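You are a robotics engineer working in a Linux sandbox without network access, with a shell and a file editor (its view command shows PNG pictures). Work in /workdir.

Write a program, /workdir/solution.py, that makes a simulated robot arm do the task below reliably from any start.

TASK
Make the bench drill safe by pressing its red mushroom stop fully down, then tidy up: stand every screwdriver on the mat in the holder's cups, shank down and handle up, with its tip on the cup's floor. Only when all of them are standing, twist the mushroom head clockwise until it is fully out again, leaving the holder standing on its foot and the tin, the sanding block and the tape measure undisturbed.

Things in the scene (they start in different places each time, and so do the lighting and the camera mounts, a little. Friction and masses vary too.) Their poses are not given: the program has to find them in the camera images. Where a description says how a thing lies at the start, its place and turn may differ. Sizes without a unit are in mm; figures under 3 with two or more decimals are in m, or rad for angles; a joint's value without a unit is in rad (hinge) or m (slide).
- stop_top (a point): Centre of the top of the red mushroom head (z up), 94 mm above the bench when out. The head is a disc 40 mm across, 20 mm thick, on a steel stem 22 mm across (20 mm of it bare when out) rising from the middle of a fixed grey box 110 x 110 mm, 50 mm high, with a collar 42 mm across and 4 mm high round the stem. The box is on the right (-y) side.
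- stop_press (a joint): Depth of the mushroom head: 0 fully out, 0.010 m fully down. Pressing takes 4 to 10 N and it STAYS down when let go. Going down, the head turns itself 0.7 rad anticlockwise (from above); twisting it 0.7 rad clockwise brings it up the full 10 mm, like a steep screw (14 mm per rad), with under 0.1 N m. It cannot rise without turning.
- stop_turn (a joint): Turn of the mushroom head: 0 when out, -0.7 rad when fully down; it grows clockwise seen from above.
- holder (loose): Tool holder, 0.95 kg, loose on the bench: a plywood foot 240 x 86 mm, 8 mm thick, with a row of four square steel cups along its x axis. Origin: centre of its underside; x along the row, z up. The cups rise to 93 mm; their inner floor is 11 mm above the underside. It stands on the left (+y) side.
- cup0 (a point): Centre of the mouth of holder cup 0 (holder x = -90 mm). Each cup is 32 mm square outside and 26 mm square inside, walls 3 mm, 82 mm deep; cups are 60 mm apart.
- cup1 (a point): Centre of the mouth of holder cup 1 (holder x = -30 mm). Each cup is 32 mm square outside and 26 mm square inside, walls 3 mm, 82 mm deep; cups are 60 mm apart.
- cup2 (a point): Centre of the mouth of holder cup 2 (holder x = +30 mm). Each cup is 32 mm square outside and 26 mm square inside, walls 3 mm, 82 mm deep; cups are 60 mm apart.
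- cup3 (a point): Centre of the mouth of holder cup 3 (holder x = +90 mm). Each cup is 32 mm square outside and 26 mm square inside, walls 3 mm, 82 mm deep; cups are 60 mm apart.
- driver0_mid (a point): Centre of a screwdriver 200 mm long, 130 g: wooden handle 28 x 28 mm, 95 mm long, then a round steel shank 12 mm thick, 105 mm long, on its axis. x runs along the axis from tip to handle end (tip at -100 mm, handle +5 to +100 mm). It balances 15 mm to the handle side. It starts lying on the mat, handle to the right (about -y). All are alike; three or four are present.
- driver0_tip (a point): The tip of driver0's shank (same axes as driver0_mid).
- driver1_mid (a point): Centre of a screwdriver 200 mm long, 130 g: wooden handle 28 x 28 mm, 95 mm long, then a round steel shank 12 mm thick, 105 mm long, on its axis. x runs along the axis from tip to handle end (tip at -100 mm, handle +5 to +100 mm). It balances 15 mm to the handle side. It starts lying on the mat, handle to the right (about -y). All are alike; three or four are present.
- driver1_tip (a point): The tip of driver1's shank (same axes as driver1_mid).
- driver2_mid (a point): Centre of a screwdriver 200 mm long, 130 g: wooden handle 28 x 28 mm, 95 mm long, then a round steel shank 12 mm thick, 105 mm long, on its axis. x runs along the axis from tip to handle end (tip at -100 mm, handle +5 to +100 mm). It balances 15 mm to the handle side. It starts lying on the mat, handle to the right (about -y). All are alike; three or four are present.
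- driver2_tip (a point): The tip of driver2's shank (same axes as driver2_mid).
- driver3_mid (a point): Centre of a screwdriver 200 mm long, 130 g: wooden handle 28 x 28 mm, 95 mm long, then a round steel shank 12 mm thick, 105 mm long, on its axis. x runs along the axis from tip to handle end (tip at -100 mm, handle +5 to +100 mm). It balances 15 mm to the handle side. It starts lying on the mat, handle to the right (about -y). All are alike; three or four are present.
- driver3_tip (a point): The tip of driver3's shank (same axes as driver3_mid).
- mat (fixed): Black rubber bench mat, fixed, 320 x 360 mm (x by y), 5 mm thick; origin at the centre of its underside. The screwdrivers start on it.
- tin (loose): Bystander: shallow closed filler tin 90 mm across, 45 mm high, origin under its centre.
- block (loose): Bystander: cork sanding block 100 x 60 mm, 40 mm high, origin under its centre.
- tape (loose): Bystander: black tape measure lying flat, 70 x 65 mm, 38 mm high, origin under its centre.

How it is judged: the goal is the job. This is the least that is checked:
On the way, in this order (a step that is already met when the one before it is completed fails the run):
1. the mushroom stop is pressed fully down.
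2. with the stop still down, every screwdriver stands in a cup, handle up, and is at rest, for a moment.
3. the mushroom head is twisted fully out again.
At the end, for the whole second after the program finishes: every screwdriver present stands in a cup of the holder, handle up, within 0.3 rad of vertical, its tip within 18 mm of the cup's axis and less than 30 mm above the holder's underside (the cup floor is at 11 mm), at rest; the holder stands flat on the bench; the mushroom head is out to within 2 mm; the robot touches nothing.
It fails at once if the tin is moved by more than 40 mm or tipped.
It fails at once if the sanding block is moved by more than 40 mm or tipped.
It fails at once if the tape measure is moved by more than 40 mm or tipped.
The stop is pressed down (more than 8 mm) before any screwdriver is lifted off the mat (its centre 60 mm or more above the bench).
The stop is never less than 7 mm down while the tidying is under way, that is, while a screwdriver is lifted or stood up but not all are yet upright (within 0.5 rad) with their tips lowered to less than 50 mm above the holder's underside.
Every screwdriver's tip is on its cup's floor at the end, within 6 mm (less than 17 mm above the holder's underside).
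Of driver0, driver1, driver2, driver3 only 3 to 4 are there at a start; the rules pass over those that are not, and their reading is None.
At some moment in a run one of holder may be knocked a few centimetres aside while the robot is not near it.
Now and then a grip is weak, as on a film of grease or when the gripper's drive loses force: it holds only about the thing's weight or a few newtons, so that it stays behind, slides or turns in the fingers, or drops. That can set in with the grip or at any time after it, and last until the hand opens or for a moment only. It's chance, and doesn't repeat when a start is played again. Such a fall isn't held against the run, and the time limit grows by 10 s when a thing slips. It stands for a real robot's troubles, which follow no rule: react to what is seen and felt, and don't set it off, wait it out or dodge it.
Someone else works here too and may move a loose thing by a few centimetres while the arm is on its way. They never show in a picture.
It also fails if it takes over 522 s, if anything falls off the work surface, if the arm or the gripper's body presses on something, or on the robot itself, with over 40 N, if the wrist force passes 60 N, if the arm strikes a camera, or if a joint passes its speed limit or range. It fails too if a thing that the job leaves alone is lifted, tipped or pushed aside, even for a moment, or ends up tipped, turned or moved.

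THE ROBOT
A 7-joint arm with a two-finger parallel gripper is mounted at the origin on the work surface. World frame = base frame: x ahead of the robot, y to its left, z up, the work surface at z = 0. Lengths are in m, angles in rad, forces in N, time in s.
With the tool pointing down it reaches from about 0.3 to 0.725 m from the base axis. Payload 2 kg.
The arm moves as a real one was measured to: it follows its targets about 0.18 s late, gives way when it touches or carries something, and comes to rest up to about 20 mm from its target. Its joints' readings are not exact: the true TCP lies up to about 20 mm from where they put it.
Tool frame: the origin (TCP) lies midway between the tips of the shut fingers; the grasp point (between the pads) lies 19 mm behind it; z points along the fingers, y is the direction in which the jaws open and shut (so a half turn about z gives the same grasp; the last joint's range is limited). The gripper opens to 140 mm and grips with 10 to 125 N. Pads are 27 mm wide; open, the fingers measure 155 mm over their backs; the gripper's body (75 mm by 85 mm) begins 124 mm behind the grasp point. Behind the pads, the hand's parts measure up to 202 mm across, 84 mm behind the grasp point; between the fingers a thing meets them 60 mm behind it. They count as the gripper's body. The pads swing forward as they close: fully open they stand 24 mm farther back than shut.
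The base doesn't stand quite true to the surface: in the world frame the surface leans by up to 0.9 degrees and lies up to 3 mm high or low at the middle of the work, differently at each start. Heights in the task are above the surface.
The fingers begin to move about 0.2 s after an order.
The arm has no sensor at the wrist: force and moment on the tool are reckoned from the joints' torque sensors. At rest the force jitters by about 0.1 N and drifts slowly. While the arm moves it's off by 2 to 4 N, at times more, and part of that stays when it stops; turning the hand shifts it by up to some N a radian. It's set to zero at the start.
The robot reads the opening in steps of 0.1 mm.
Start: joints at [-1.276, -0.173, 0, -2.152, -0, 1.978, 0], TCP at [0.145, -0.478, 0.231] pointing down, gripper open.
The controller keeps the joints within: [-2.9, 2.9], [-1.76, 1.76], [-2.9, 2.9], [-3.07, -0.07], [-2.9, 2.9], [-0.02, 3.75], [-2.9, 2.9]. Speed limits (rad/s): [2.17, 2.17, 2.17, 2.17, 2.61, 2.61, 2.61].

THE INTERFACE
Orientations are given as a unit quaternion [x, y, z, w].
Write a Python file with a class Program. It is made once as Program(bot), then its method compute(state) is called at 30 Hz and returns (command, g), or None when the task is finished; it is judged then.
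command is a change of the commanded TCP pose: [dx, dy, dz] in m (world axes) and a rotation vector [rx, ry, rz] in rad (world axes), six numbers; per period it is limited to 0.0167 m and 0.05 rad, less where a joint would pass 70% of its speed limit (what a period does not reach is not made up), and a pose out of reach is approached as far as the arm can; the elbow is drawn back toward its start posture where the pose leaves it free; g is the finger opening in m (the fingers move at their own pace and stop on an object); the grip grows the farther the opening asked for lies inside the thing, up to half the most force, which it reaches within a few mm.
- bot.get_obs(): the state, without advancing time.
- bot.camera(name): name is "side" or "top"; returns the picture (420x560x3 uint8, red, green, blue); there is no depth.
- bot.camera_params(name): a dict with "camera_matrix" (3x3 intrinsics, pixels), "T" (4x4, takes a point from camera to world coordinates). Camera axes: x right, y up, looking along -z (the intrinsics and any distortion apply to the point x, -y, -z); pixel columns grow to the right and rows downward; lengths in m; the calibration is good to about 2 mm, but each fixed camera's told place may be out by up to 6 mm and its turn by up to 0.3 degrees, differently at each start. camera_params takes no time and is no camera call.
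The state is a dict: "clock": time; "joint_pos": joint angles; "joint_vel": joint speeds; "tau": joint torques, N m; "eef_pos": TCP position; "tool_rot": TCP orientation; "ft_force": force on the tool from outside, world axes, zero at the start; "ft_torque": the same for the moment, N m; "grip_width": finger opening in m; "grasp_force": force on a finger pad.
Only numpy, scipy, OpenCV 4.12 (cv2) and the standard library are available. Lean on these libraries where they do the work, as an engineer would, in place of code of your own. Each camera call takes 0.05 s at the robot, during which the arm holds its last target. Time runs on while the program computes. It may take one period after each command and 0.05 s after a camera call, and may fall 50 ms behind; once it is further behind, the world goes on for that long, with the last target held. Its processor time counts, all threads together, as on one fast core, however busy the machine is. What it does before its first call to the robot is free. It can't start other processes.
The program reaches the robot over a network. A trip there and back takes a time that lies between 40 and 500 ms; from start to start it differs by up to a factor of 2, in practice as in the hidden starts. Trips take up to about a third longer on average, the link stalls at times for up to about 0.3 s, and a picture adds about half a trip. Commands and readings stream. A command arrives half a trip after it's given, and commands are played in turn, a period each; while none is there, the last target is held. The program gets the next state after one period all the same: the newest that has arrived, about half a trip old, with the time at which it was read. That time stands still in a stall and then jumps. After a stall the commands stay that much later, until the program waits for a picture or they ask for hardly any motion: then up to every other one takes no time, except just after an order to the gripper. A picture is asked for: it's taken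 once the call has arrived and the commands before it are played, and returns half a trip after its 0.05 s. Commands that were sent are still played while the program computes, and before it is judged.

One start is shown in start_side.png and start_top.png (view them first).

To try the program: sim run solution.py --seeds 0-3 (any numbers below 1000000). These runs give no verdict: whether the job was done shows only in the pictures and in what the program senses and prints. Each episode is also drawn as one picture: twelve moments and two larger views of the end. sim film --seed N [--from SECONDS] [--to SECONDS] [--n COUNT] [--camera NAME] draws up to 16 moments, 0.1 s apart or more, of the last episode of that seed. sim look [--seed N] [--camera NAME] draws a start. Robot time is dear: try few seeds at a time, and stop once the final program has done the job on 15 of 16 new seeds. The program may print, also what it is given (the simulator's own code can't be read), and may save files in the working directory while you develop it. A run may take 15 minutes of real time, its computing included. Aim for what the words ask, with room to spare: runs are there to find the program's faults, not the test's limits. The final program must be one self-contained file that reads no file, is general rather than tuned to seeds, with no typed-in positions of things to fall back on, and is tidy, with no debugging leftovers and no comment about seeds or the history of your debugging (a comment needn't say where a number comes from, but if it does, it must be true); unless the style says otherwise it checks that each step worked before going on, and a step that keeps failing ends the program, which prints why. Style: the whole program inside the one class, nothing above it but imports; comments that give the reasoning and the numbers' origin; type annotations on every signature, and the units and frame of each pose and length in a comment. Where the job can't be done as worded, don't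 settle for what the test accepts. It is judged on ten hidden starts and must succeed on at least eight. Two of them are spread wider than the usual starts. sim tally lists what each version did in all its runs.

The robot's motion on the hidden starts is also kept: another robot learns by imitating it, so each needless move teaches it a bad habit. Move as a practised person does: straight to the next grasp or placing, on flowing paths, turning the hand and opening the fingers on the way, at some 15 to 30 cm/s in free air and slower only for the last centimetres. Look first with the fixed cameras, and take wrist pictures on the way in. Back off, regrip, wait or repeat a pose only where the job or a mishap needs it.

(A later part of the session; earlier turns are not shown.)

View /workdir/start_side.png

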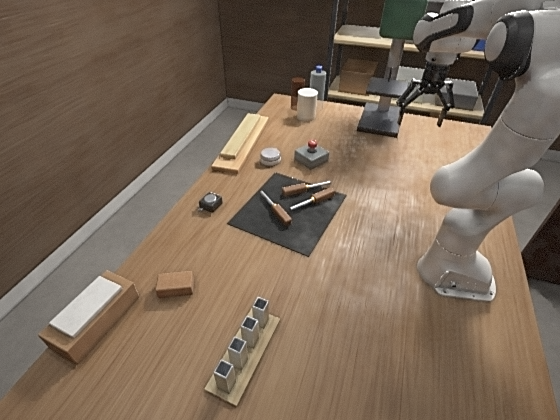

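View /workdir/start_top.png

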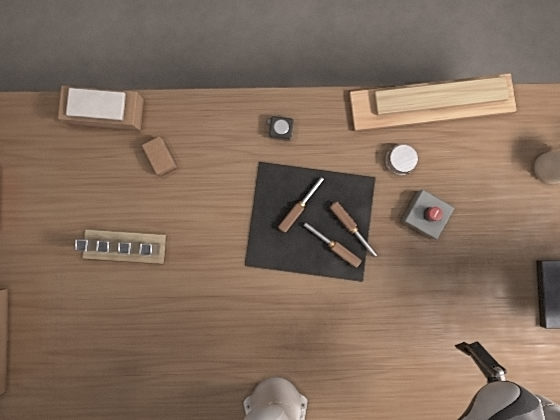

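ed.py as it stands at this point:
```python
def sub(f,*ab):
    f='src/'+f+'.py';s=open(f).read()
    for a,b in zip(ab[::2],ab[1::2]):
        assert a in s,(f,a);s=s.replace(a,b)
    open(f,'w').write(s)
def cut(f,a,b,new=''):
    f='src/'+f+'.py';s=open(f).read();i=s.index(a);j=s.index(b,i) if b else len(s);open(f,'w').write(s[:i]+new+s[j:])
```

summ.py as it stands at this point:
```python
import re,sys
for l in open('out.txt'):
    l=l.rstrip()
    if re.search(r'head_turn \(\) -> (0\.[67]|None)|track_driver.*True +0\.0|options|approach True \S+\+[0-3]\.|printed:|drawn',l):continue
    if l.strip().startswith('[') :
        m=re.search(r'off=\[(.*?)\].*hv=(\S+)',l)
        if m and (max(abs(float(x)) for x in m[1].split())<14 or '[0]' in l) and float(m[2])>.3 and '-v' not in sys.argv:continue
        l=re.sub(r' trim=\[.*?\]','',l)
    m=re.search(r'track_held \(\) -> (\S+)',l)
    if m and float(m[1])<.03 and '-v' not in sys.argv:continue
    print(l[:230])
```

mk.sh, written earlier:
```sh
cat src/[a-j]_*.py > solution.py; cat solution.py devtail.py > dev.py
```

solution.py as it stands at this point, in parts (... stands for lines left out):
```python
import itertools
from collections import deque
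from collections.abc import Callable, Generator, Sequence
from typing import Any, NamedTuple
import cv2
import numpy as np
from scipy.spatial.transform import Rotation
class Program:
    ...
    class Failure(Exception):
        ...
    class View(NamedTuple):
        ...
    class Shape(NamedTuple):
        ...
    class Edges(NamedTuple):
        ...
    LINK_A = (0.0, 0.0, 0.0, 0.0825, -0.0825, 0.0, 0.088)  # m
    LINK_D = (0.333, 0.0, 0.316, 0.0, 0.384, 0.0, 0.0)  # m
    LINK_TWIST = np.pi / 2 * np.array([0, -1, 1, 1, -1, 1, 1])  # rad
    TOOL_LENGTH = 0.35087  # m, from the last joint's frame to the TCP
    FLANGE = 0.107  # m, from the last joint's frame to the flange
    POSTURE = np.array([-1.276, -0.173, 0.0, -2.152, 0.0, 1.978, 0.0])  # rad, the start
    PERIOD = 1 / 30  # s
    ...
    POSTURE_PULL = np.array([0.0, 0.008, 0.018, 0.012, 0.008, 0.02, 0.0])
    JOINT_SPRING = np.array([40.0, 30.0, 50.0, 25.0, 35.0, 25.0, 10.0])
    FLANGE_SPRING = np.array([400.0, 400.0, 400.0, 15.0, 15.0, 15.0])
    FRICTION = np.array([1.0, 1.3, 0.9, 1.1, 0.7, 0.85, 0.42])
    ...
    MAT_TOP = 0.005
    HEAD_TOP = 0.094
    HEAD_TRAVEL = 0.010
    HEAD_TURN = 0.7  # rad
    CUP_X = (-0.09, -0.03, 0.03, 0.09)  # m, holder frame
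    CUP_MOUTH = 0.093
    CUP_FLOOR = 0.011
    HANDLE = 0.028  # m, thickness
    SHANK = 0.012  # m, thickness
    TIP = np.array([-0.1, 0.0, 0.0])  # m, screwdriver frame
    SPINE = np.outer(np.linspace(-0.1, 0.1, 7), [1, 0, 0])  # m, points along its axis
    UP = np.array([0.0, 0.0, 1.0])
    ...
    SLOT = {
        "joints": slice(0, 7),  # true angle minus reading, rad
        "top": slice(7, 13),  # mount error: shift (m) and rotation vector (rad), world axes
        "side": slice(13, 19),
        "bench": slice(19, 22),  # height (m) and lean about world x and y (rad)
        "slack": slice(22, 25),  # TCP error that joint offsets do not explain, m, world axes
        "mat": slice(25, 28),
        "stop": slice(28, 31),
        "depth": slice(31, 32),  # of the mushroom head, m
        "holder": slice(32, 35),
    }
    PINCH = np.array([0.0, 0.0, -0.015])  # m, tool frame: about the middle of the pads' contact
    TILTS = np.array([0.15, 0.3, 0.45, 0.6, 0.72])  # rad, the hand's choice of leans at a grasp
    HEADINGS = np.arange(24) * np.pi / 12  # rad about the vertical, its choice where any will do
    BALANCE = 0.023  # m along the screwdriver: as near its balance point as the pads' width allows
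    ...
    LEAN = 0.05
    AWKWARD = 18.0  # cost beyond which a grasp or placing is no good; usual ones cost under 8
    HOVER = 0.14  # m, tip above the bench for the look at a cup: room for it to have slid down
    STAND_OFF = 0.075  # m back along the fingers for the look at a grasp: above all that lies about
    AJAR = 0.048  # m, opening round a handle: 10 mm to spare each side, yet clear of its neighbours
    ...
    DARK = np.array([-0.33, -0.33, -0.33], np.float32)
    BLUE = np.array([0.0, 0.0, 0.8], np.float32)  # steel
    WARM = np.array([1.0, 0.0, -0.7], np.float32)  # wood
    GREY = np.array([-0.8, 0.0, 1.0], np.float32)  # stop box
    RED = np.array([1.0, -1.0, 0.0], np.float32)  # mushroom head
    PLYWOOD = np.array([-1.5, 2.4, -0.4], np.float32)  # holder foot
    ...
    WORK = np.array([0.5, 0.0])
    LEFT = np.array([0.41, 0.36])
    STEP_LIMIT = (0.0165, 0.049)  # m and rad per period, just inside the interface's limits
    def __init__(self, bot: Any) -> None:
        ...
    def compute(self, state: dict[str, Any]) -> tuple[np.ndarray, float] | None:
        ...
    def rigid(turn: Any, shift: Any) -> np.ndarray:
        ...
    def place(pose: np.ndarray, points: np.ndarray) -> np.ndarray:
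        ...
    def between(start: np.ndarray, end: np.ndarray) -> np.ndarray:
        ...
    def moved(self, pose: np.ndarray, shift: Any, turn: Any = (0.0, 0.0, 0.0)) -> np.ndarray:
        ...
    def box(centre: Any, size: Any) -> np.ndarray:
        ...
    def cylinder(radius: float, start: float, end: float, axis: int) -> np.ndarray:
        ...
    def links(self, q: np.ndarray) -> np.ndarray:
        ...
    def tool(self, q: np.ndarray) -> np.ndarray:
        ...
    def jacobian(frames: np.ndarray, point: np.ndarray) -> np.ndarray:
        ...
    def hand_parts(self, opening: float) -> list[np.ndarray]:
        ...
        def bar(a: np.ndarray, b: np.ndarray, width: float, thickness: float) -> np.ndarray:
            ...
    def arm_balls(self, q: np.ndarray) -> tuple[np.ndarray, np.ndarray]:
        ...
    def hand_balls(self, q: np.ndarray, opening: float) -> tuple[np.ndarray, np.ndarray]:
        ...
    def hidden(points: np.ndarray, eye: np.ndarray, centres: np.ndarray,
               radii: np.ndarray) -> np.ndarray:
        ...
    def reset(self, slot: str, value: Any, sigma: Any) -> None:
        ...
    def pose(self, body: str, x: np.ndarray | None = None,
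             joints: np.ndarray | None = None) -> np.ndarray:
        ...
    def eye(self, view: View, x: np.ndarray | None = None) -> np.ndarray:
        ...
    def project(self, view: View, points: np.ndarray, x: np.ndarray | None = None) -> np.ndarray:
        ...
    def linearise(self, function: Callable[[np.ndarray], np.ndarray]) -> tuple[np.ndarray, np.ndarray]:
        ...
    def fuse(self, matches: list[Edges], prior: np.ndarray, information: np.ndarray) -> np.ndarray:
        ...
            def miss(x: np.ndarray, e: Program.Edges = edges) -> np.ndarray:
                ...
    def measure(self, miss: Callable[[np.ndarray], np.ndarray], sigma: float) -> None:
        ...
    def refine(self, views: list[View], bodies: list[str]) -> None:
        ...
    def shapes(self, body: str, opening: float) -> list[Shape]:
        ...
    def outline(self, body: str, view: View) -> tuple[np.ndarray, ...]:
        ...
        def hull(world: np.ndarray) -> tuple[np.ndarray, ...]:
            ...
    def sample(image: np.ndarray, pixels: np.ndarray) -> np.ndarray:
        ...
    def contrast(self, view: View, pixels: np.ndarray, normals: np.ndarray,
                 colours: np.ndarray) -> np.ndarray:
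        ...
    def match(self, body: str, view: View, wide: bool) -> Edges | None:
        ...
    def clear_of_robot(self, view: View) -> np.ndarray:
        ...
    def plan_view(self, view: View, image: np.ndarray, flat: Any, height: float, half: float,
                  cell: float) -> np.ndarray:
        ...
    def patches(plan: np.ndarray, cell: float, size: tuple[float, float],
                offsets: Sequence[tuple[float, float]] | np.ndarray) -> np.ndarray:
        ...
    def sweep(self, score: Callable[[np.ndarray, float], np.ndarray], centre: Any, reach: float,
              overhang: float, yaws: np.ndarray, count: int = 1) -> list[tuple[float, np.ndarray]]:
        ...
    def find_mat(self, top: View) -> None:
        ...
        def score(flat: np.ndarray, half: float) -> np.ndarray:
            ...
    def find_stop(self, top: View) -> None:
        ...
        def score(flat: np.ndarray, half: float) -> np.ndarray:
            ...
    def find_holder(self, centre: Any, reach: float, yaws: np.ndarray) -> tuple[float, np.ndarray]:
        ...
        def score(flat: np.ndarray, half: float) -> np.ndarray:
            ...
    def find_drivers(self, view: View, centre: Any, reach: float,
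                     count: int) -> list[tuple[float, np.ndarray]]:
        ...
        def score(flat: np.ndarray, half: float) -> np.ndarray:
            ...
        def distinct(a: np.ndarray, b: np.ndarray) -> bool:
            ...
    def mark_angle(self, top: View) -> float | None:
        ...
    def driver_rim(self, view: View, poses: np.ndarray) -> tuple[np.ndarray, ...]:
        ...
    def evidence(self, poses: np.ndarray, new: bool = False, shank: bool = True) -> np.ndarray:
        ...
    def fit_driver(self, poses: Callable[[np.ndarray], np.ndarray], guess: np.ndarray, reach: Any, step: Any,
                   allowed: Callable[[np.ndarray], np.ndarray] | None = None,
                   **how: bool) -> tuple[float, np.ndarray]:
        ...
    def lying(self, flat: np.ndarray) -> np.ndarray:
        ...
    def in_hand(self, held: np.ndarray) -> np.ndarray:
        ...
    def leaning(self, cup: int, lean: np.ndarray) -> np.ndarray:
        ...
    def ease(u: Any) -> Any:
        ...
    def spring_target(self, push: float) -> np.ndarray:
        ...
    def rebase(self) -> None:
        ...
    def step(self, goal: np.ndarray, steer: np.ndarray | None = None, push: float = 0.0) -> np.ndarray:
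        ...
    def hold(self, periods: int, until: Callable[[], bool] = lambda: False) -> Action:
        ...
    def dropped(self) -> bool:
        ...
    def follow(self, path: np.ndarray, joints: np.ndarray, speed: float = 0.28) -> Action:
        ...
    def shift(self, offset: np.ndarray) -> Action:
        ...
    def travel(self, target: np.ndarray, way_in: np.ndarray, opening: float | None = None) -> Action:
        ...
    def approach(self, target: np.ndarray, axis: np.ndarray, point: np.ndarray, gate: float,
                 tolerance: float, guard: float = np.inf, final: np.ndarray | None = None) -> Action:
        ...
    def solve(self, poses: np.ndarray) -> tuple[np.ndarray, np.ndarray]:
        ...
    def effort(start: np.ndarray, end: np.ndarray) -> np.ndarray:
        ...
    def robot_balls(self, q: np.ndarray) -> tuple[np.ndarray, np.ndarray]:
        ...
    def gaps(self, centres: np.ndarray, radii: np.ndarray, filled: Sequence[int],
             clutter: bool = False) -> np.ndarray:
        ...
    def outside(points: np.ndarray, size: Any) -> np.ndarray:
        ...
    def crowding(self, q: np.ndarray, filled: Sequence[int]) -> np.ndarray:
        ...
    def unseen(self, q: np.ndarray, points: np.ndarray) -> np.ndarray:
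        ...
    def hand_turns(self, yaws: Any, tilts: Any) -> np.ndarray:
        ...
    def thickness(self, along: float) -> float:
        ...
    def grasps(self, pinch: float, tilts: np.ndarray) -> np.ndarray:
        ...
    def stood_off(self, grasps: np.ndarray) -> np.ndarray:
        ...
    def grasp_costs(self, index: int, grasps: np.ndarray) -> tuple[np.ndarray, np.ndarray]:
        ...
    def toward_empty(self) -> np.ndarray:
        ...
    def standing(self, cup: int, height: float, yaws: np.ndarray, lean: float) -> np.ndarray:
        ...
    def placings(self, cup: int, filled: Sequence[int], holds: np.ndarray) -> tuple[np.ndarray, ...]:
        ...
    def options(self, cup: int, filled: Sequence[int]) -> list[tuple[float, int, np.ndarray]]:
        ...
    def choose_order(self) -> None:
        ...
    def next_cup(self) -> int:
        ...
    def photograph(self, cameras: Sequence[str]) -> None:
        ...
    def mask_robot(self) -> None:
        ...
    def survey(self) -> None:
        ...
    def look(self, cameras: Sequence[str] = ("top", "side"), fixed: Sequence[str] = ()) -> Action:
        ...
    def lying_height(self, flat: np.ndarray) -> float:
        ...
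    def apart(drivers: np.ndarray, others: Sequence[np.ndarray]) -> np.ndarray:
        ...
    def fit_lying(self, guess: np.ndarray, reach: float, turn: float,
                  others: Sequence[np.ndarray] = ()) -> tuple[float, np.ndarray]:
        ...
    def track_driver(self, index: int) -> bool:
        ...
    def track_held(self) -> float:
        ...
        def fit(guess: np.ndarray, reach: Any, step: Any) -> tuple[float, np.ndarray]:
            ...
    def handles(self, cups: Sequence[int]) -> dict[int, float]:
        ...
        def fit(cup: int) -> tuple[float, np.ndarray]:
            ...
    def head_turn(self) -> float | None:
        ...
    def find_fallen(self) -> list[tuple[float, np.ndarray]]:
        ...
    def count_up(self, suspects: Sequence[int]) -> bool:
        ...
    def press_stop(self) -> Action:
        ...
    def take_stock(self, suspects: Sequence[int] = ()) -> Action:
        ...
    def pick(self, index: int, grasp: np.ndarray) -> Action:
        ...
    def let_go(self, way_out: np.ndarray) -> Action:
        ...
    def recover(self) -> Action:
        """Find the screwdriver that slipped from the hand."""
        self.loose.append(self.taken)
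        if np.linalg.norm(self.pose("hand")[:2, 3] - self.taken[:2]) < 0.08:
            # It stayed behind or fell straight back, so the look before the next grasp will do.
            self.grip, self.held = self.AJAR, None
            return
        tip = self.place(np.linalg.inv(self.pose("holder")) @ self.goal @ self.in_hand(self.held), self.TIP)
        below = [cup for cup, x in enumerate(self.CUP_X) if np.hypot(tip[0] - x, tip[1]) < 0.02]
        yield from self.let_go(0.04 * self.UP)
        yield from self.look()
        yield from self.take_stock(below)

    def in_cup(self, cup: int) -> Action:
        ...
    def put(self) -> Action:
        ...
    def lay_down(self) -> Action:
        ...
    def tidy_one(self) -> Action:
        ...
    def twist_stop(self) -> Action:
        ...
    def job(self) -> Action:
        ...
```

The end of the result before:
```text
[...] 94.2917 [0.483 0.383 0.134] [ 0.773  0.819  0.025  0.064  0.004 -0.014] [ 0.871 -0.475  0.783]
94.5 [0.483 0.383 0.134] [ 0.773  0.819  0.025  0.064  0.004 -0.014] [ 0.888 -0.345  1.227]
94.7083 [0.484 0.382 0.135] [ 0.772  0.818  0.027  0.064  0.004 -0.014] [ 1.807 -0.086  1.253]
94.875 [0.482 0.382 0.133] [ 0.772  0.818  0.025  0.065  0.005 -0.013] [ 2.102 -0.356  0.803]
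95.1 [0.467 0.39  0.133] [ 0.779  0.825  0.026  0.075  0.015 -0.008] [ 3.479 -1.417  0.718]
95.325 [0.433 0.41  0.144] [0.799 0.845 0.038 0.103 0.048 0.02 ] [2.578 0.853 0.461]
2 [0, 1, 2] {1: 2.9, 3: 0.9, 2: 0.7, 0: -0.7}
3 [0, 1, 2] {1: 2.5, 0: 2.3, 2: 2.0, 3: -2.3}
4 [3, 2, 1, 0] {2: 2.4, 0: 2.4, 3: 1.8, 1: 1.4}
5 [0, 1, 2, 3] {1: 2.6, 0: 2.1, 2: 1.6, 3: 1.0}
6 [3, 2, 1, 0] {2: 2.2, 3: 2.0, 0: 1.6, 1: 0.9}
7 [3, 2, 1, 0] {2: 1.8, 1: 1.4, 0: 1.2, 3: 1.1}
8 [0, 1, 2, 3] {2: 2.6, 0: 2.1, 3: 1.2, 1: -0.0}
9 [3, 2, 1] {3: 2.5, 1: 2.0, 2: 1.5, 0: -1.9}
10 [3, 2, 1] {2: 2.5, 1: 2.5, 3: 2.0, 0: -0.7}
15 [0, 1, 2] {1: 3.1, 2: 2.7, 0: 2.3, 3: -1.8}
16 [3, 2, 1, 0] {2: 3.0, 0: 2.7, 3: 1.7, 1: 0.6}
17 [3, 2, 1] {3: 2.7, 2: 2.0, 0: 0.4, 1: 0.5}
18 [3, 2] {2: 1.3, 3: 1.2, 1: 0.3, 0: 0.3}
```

```bash
cd /workdir && python3 - <<'E'
from ed import *
sub('j_task','''        self.loose.append(self.taken)
        if np.linalg.norm(self.pose("hand")[:2, 3] - self.taken[:2]) < 0.08:
''','''        gone = np.linalg.norm(self.pose("hand")[:2, 3] - self.taken[:2])
        if gone < 0.18:  # m, about as far as the hand gets before news of an early slip arrives
            self.loose.append(self.taken)
        if gone < 0.08:
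''')
E
sh mk.sh; cat dev.py droptail.py > drop.py; sim run drop.py --seeds 9-11,13 > out.txt 2>&1 || cat out.txt; python3 summ.py; tail -5 out.txt
```

```text
seed 9: ran (116.87 s, 8.88 s of it while the program computed)
  peaks (forces smoothed over 0.04 s; joint_speed as a share of its limit): {'wrist_N': 22.21, 'joint_speed': 0.41}; upsets: ['holder was moved 22 mm at 20.6 s', 'holder knocked at 48.5 s']
    dump run_1799222590.558
        touch 1.2
        handles ([],) -> {}    0.01s
        in_cup False ['side'] [-27.2   4.9   9.5] [-22.9   4.4  91.4]
        handles ([],) -> {}    0.00s
        in_cup True ['side'] [-1.9 -0.2  9. ] [ 1.1 -0.1 91. ]
    FORCED 38.0 0.7915033883794069 [0.4498 0.3617 0.2352]
        handles ([2, 3],) -> {3: 2.01, 2: 1.95}    0.09s
        find_fallen () -> [(np.float64(-0.047445743034283394), array([0.4002, 0.4251, 4.65  , 0.014 , 0.    ])), (np.float64(-0.32152420282363897), array([0.3948, 0.3874, 4.6425, 0.014 , 0.    ])), (np.float64(-0.4237683763106664)
        count_up ([2],) -> True ([[0.435, -0.115, 2.73, 0.019, 0.0]], [3]) > ([[0.434, -0.119, 2.735, 0.019, 0.0]], [3, 2]) 2.96s
        handles ([3, 2],) -> {3: 1.74, 2: 0.87}    0.08s
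        in_cup True ['side'] [-3.9  0.7 11.3] [-0.5  0.4 93.2]
        handles ([1, 2, 3],) -> {1: 2.98, 3: 2.33, 2: 0.57}    0.10s
        find_fallen () -> [(np.float64(3.1456120014190674), array([0.4476, 0.436 , 2.2636, 0.1145, 0.0877])), (np.float64(2.222752610842387), array([0.4432, 0.4446, 2.2226, 0.099 , 0.2827])), (np.float64(1.1678862969080606), array
        count_up ((),) -> True ([], [3, 2, 1]) > ([[0.448, 0.436, 2.264, 0.114, 0.088]], [3, 1]) 3.29s
        track_driver (0,) -> True    0.67s
    FORCED 72.4083 0.8518451943259621 [0.4074 0.4459 0.2282]
        track_driver (0,) -> False    0.61s
        handles ([1, 3],) -> {1: 2.07, 3: 0.02}    0.14s
        find_fallen () -> [(np.float64(4.135319039225578), array([0.5674, 0.3823, 1.4397, 0.0125, 0.0346])), (np.float64(3.7902800987164182), array([0.5671, 0.3838, 1.4475, 0.014 , 0.    ])), (np.float64(-1.0072738975286484), arra
        count_up ((),) -> True ([], [3, 1]) > ([[0.567, 0.382, 1.44, 0.012, 0.035]], [3, 1]) 3.96s
        track_driver (0,) -> True    1.56s
        handles ([3, 1],) -> {3: 1.88, 1: 1.87}    0.05s
        approach False 89.5+3.8s trim [2.8 1.5 0.2]
        handles ([3, 1],) -> {1: 2.11, 3: 1.77}    0.05s
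        approach False 95.4+3.3s trim [ 0.4 -0.1 -0.2]
        handles ([3, 1],) -> {3: 2.22, 1: 1.78}    0.06s
        in_cup True ['side'] [0.1 5.7 8.7] [ 3.1  6.  90.6]
        handles ([1, 2, 3],) -> {3: 2.18, 2: 1.99, 1: 1.77}    0.11s
        count_up ((),) -> True ([], [3, 1, 2]) > ([], [3, 2, 1]) 0.11s
        head_turn () -> -0.015    0.00s
    Done: the screwdrivers stand in the holder and the stop is out again.
seed 10: ran (108.16 s, 5.91 s of it while the program computed)
  peaks (forces smoothed over 0.04 s; joint_speed as a share of its limit): {'wrist_N': 19.96, 'joint_speed': 0.44}; upsets: ['holder knocked at 58.1 s']
    dump run_1799222590.266
        touch -2.4
    [3] t=18.5 ts cpu=0.87 off=[-0.6  2.7  4. ] hv=0.24 hol=[0.4789 0.3565 0.4895] q=[-0.05  0.16  0.33 -2.04  1.15  2.12 -2.01]
        handles ([],) -> {}    0.01s
        in_cup True ['side'] [-1.9  0.3 10.9] [ 1.   0.2 92.9]
    FORCED 30.25 0.5668005720299716 [0.5747 0.2067 0.2153]
        handles ([2, 3],) -> {3: 1.86, 2: -0.41}    0.10s
        find_fallen () -> [(np.float64(3.7443143104513483), array([0.5612, 0.2428, 5.55  , 0.014 , 0.    ])), (np.float64(0.660363090535005), array([ 0.4747,  0.3203,  2.4035,  0.0275, -0.148 ])), (np.float64(-0.9347440774242083),
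        count_up ([2],) -> True ([[0.439, 0.049, 4.515, 0.019, 0.0], [0.591, -0.052, 1.47, 0.019, 0.0]], [3]) > ([[0.44, 0.047, 4.525, 0.019, 0.0], [0.592, -0.053, 1.475, 0.019, 0.0], [0.561, 0.243, 5.55, 0.014, 0.0]], [3]) 3.40s
    [7] t=38.5 ts cpu=0.61 off=[ 2.3 -3.3 -3.3] hv=0.21 hol=[0.4791 0.358  0.4838] q=[ 0.26  0.44  0.03 -1.75  0.14  2.09 -2.18]
        track_driver (2,) -> True    0.98s
        handles ([3],) -> {3: 1.29}    0.03s
        in_cup True ['side'] [-1.2  4.2 21.9] [  2.8   3.4 103.8]
    FORCED 59.3667 0.6381183115033991 [0.4481 0.235  0.2295]
        handles ([2, 3],) -> {2: 2.75, 3: 2.0}    0.04s
        find_fallen () -> [(np.float64(4.498000144958496), array([0.454 , 0.2469, 5.775 , 0.014 , 0.    ])), (np.float64(4.492805510759354), array([0.4543, 0.2463, 5.7675, 0.014 , 0.    ])), (np.float64(0.5543177525202433), array(
        count_up ([],) -> True ([[0.592, -0.053, 1.475, 0.019, 0.0]], [3, 2]) > ([[0.592, -0.053, 1.475, 0.019, 0.0], [0.454, 0.247, 5.775, 0.014, 0.0]], [3, 2]) 2.75s
        handles ([3, 2],) -> {2: 2.54, 3: 2.03}    0.07s
        track_held () -> 0.061 [ 0.0227 -0.0105  0.7121] > [ 0.0229 -0.0085  0.7727] 0.16s
        in_cup True ['top'] [-3.8 -1.8 10.5] [-0.5 -1.8 92.5]
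        track_driver (0,) -> True    1.01s
    [17] t=91.3 ts cpu=0.18 off=[-3.9  5.8 -2.5] hv=0.29 hol=[0.4969 0.3971 0.4439] q=[ 0.14 -0.   -0.   -2.3   1.18  1.76  0.83]
        handles ([2, 1],) -> {2: 2.58, 1: 1.31}    0.05s
        in_cup True ['side'] [-3.9 -0.1 10. ] [-0.4 -0.5 92. ]
        handles ([0, 1, 2, 3],) -> {2: 2.69, 1: 2.36, 0: 2.29, 3: 1.97}    0.08s
        count_up ((),) -> True ([], [3, 2, 1, 0]) > ([], [3, 2, 1, 0]) 0.08s
        head_turn () -> 0.001    0.00s
    Done: the screwdrivers stand in the holder and the stop is out again.
seed 11: ran (132.05 s, 11.47 s of it while the program computed)
  peaks (forces smoothed over 0.04 s; joint_speed as a share of its limit): {'wrist_N': 20.53, 'joint_speed': 0.48}; upsets: ['holder knocked at 31.8 s']
    dump run_1799222590.457
        touch -1.1
        handles ([],) -> {}    0.01s
        in_cup True ['top'] [-0.5 -0.6 13.2] [ 2.6 -0.2 95.1]
    FORCED 29.9667 0.6582548282088477 [0.4706 0.2817 0.2112]
        handles ([2, 3],) -> {3: 1.5, 2: -0.49}    0.07s
        find_fallen () -> [(np.float64(1.5730223928888638), array([0.4374, 0.3261, 0.825 , 0.014 , 0.    ])), (np.float64(1.2421400894721348), array([0.3788, 0.2934, 4.5675, 0.014 , 0.    ])), (np.float64(1.2202194357911746), arra
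        count_up ([2],) -> False ([[0.575, 0.05, 5.032, 0.019, 0.0], [0.464, -0.093, 1.605, 0.019, 0.0]], [3]) > ([[0.578, 0.048, 5.028, 0.019, 0.0], [0.466, -0.093, 1.605, 0.019, 0.0]], [3]) 2.80s
        handles ([2, 3],) -> {3: 1.35, 2: -0.74}    0.11s
        find_fallen () -> [(np.float64(3.895307625333468), array([0.4313, 0.3231, 0.9225, 0.014 , 0.    ])), (np.float64(3.8952316840489702), array([0.4312, 0.3227, 0.9225, 0.014 , 0.    ])), (np.float64(1.6510173082351685), array
        count_up ([2],) -> True ([[0.578, 0.048, 5.028, 0.019, 0.0], [0.466, -0.093, 1.605, 0.019, 0.0]], [3]) > ([[0.578, 0.049, 5.032, 0.019, 0.0], [0.467, -0.095, 1.605, 0.019, 0.0], [0.431, 0.323, 0.922, 0.014, 0.0]], [3]) 3.2
        track_driver (2,) -> True    0.79s
        handles ([3],) -> {3: 1.38}    0.03s
        in_cup True ['side'] [-0.9  3.3 13.3] [ 1.9  3.6 95.2]
    FORCED 68.2167 0.5381555929821443 [0.4564 0.2109 0.185 ]
        handles ([2, 3],) -> {3: 1.6, 2: 1.22}    0.12s
        find_fallen () -> [(np.float64(0.9962065393726031), array([0.4134, 0.2894, 3.555 , 0.014 , 0.    ])), (np.float64(0.6412350287040074), array([0.3393, 0.3074, 4.4925, 0.014 , 0.    ])), (np.float64(0.4915136396884918), arra
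        count_up ([],) -> False ([[0.467, -0.095, 1.605, 0.019, 0.0]], [3, 2]) > ([[0.468, -0.093, 1.595, 0.019, 0.0]], [3, 2]) 2.47s
        handles ([2, 3],) -> {2: 1.24, 3: 1.27}    0.12s
        find_fallen () -> [(np.float64(3.4911835889021554), array([0.4125, 0.2914, 3.51  , 0.014 , 0.    ])), (np.float64(2.933685101568699), array([0.4138, 0.2918, 3.5025, 0.014 , 0.    ])), (np.float64(1.22471396997571), array([
        count_up ([],) -> True ([[0.468, -0.093, 1.595, 0.019, 0.0]], [3, 2]) > ([[0.468, -0.093, 1.595, 0.019, 0.0], [0.413, 0.291, 3.51, 0.014, 0.0]], [3, 2]) 3.63s
        track_driver (1,) -> True    1.23s
        handles ([3, 2],) -> {2: 2.23, 3: 1.91}    0.09s
        in_cup True ['side'] [-5.2 -1.5  9. ] [-1.5 -0.6 90.9]
        track_driver (0,) -> True    0.38s
        handles ([2, 1],) -> {2: 2.13, 1: 2.02}    0.08s
        in_cup True ['side'] [-1.6  0.3  9.2] [ 2.   0.9 91.1]
        handles ([0, 1, 2, 3],) -> {0: 2.58, 1: 2.33, 2: 2.04, 3: 1.8}    0.08s
        count_up ((),) -> True ([], [3, 2, 1, 0]) > ([], [3, 2, 1, 0]) 0.08s
        head_turn () -> 0.007    0.00s
    Done: the screwdrivers stand in the holder and the stop is out again.
seed 13: ran (98.37 s, 5.37 s of it while the program computed)
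  peaks (forces smoothed over 0.04 s; joint_speed as a share of its limit): {'wrist_N': 29.03, 'joint_speed': 0.43}; upsets: ['holder knocked at 59.9 s']
    dump run_1799222590.515
        touch 2.9
        track_driver (0,) -> True    1.62s
        handles ([],) -> {}    0.02s
        in_cup True ['side'] [ 4.3 -0.5  8.3] [ 1.4 -0.3 90.3]
    [7] t=36.6 t cpu=0.20 off=[-3.6  1.1  0.5] hv=0.30 hol=[0.5486 0.0689 3.1605] q=[-0.51  0.01  0.14 -2.41  0.63  2.28 -2.08]
        track_driver (1,) -> True    0.53s
    FORCED 42.2 0.6686337594354814 [0.5293 0.0592 0.2585]
        handles ([0, 1],) -> {0: 1.48, 1: -1.42}    0.09s
        find_fallen () -> [(np.float64(4.378756582736969), array([0.6242, 0.1811, 1.5825, 0.014 , 0.    ])), (np.float64(4.27092865606149), array([0.6241, 0.1887, 1.5675, 0.014 , 0.    ])), (np.float64(4.250117547810078), array([0
        count_up ([1],) -> True ([[0.635, -0.035, 0.982, 0.019, 0.0], [0.498, 0.004, 4.403, 0.019, 0.0]], [0]) > ([[0.63, -0.031, 0.992, 0.019, 0.0], [0.624, 0.181, 1.582, 0.014, 0.0]], [0]) 2.71s
        track_driver (1,) -> True    1.09s
        handles ([0],) -> {0: 1.2}    0.03s
        in_cup False ['side'] [-17.4  -3.7   8.7] [-20.3  -3.3  90.7]
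        handles ([0],) -> {0: 1.45}    0.03s
        in_cup False ['side'] [13.9 29.   2.8] [ 9.6 30.  84.7]
        handles ([0],) -> {0: 1.29}    0.03s
        in_cup False ['side'] [ 8.8 31.3  4.9] [ 4.8 32.4 86.8]
        handles ([0],) -> {0: 1.66}    0.03s
        in_cup False ['side'] [-16.7  -8.1   5.4] [-20.6  -7.   87.3]
        handles ([0],) -> {0: 1.33}    0.06s
        in_cup False ['side'] [14.  27.2  6.1] [10.2 28.7 88. ]
        handles ([0],) -> {0: 1.54}    0.04s
        approach True 89.6+6.3s trim [ 0.3 -5.8 -1.2]
        in_cup False ['side'] [-21.9   2.8   4.3] [-25.8   3.9  86.2]
    Giving up: a screwdriver does not go into its cup.
4 run
seed 9 drawn, picture: /workdir/pics/film_38_9.png
seed 10 drawn, picture: /workdir/pics/film_38_10.png
seed 11 drawn, picture: /workdir/pics/film_38_11.png
seed 13 drawn, picture: /workdir/pics/film_38_13.png
4 run
```

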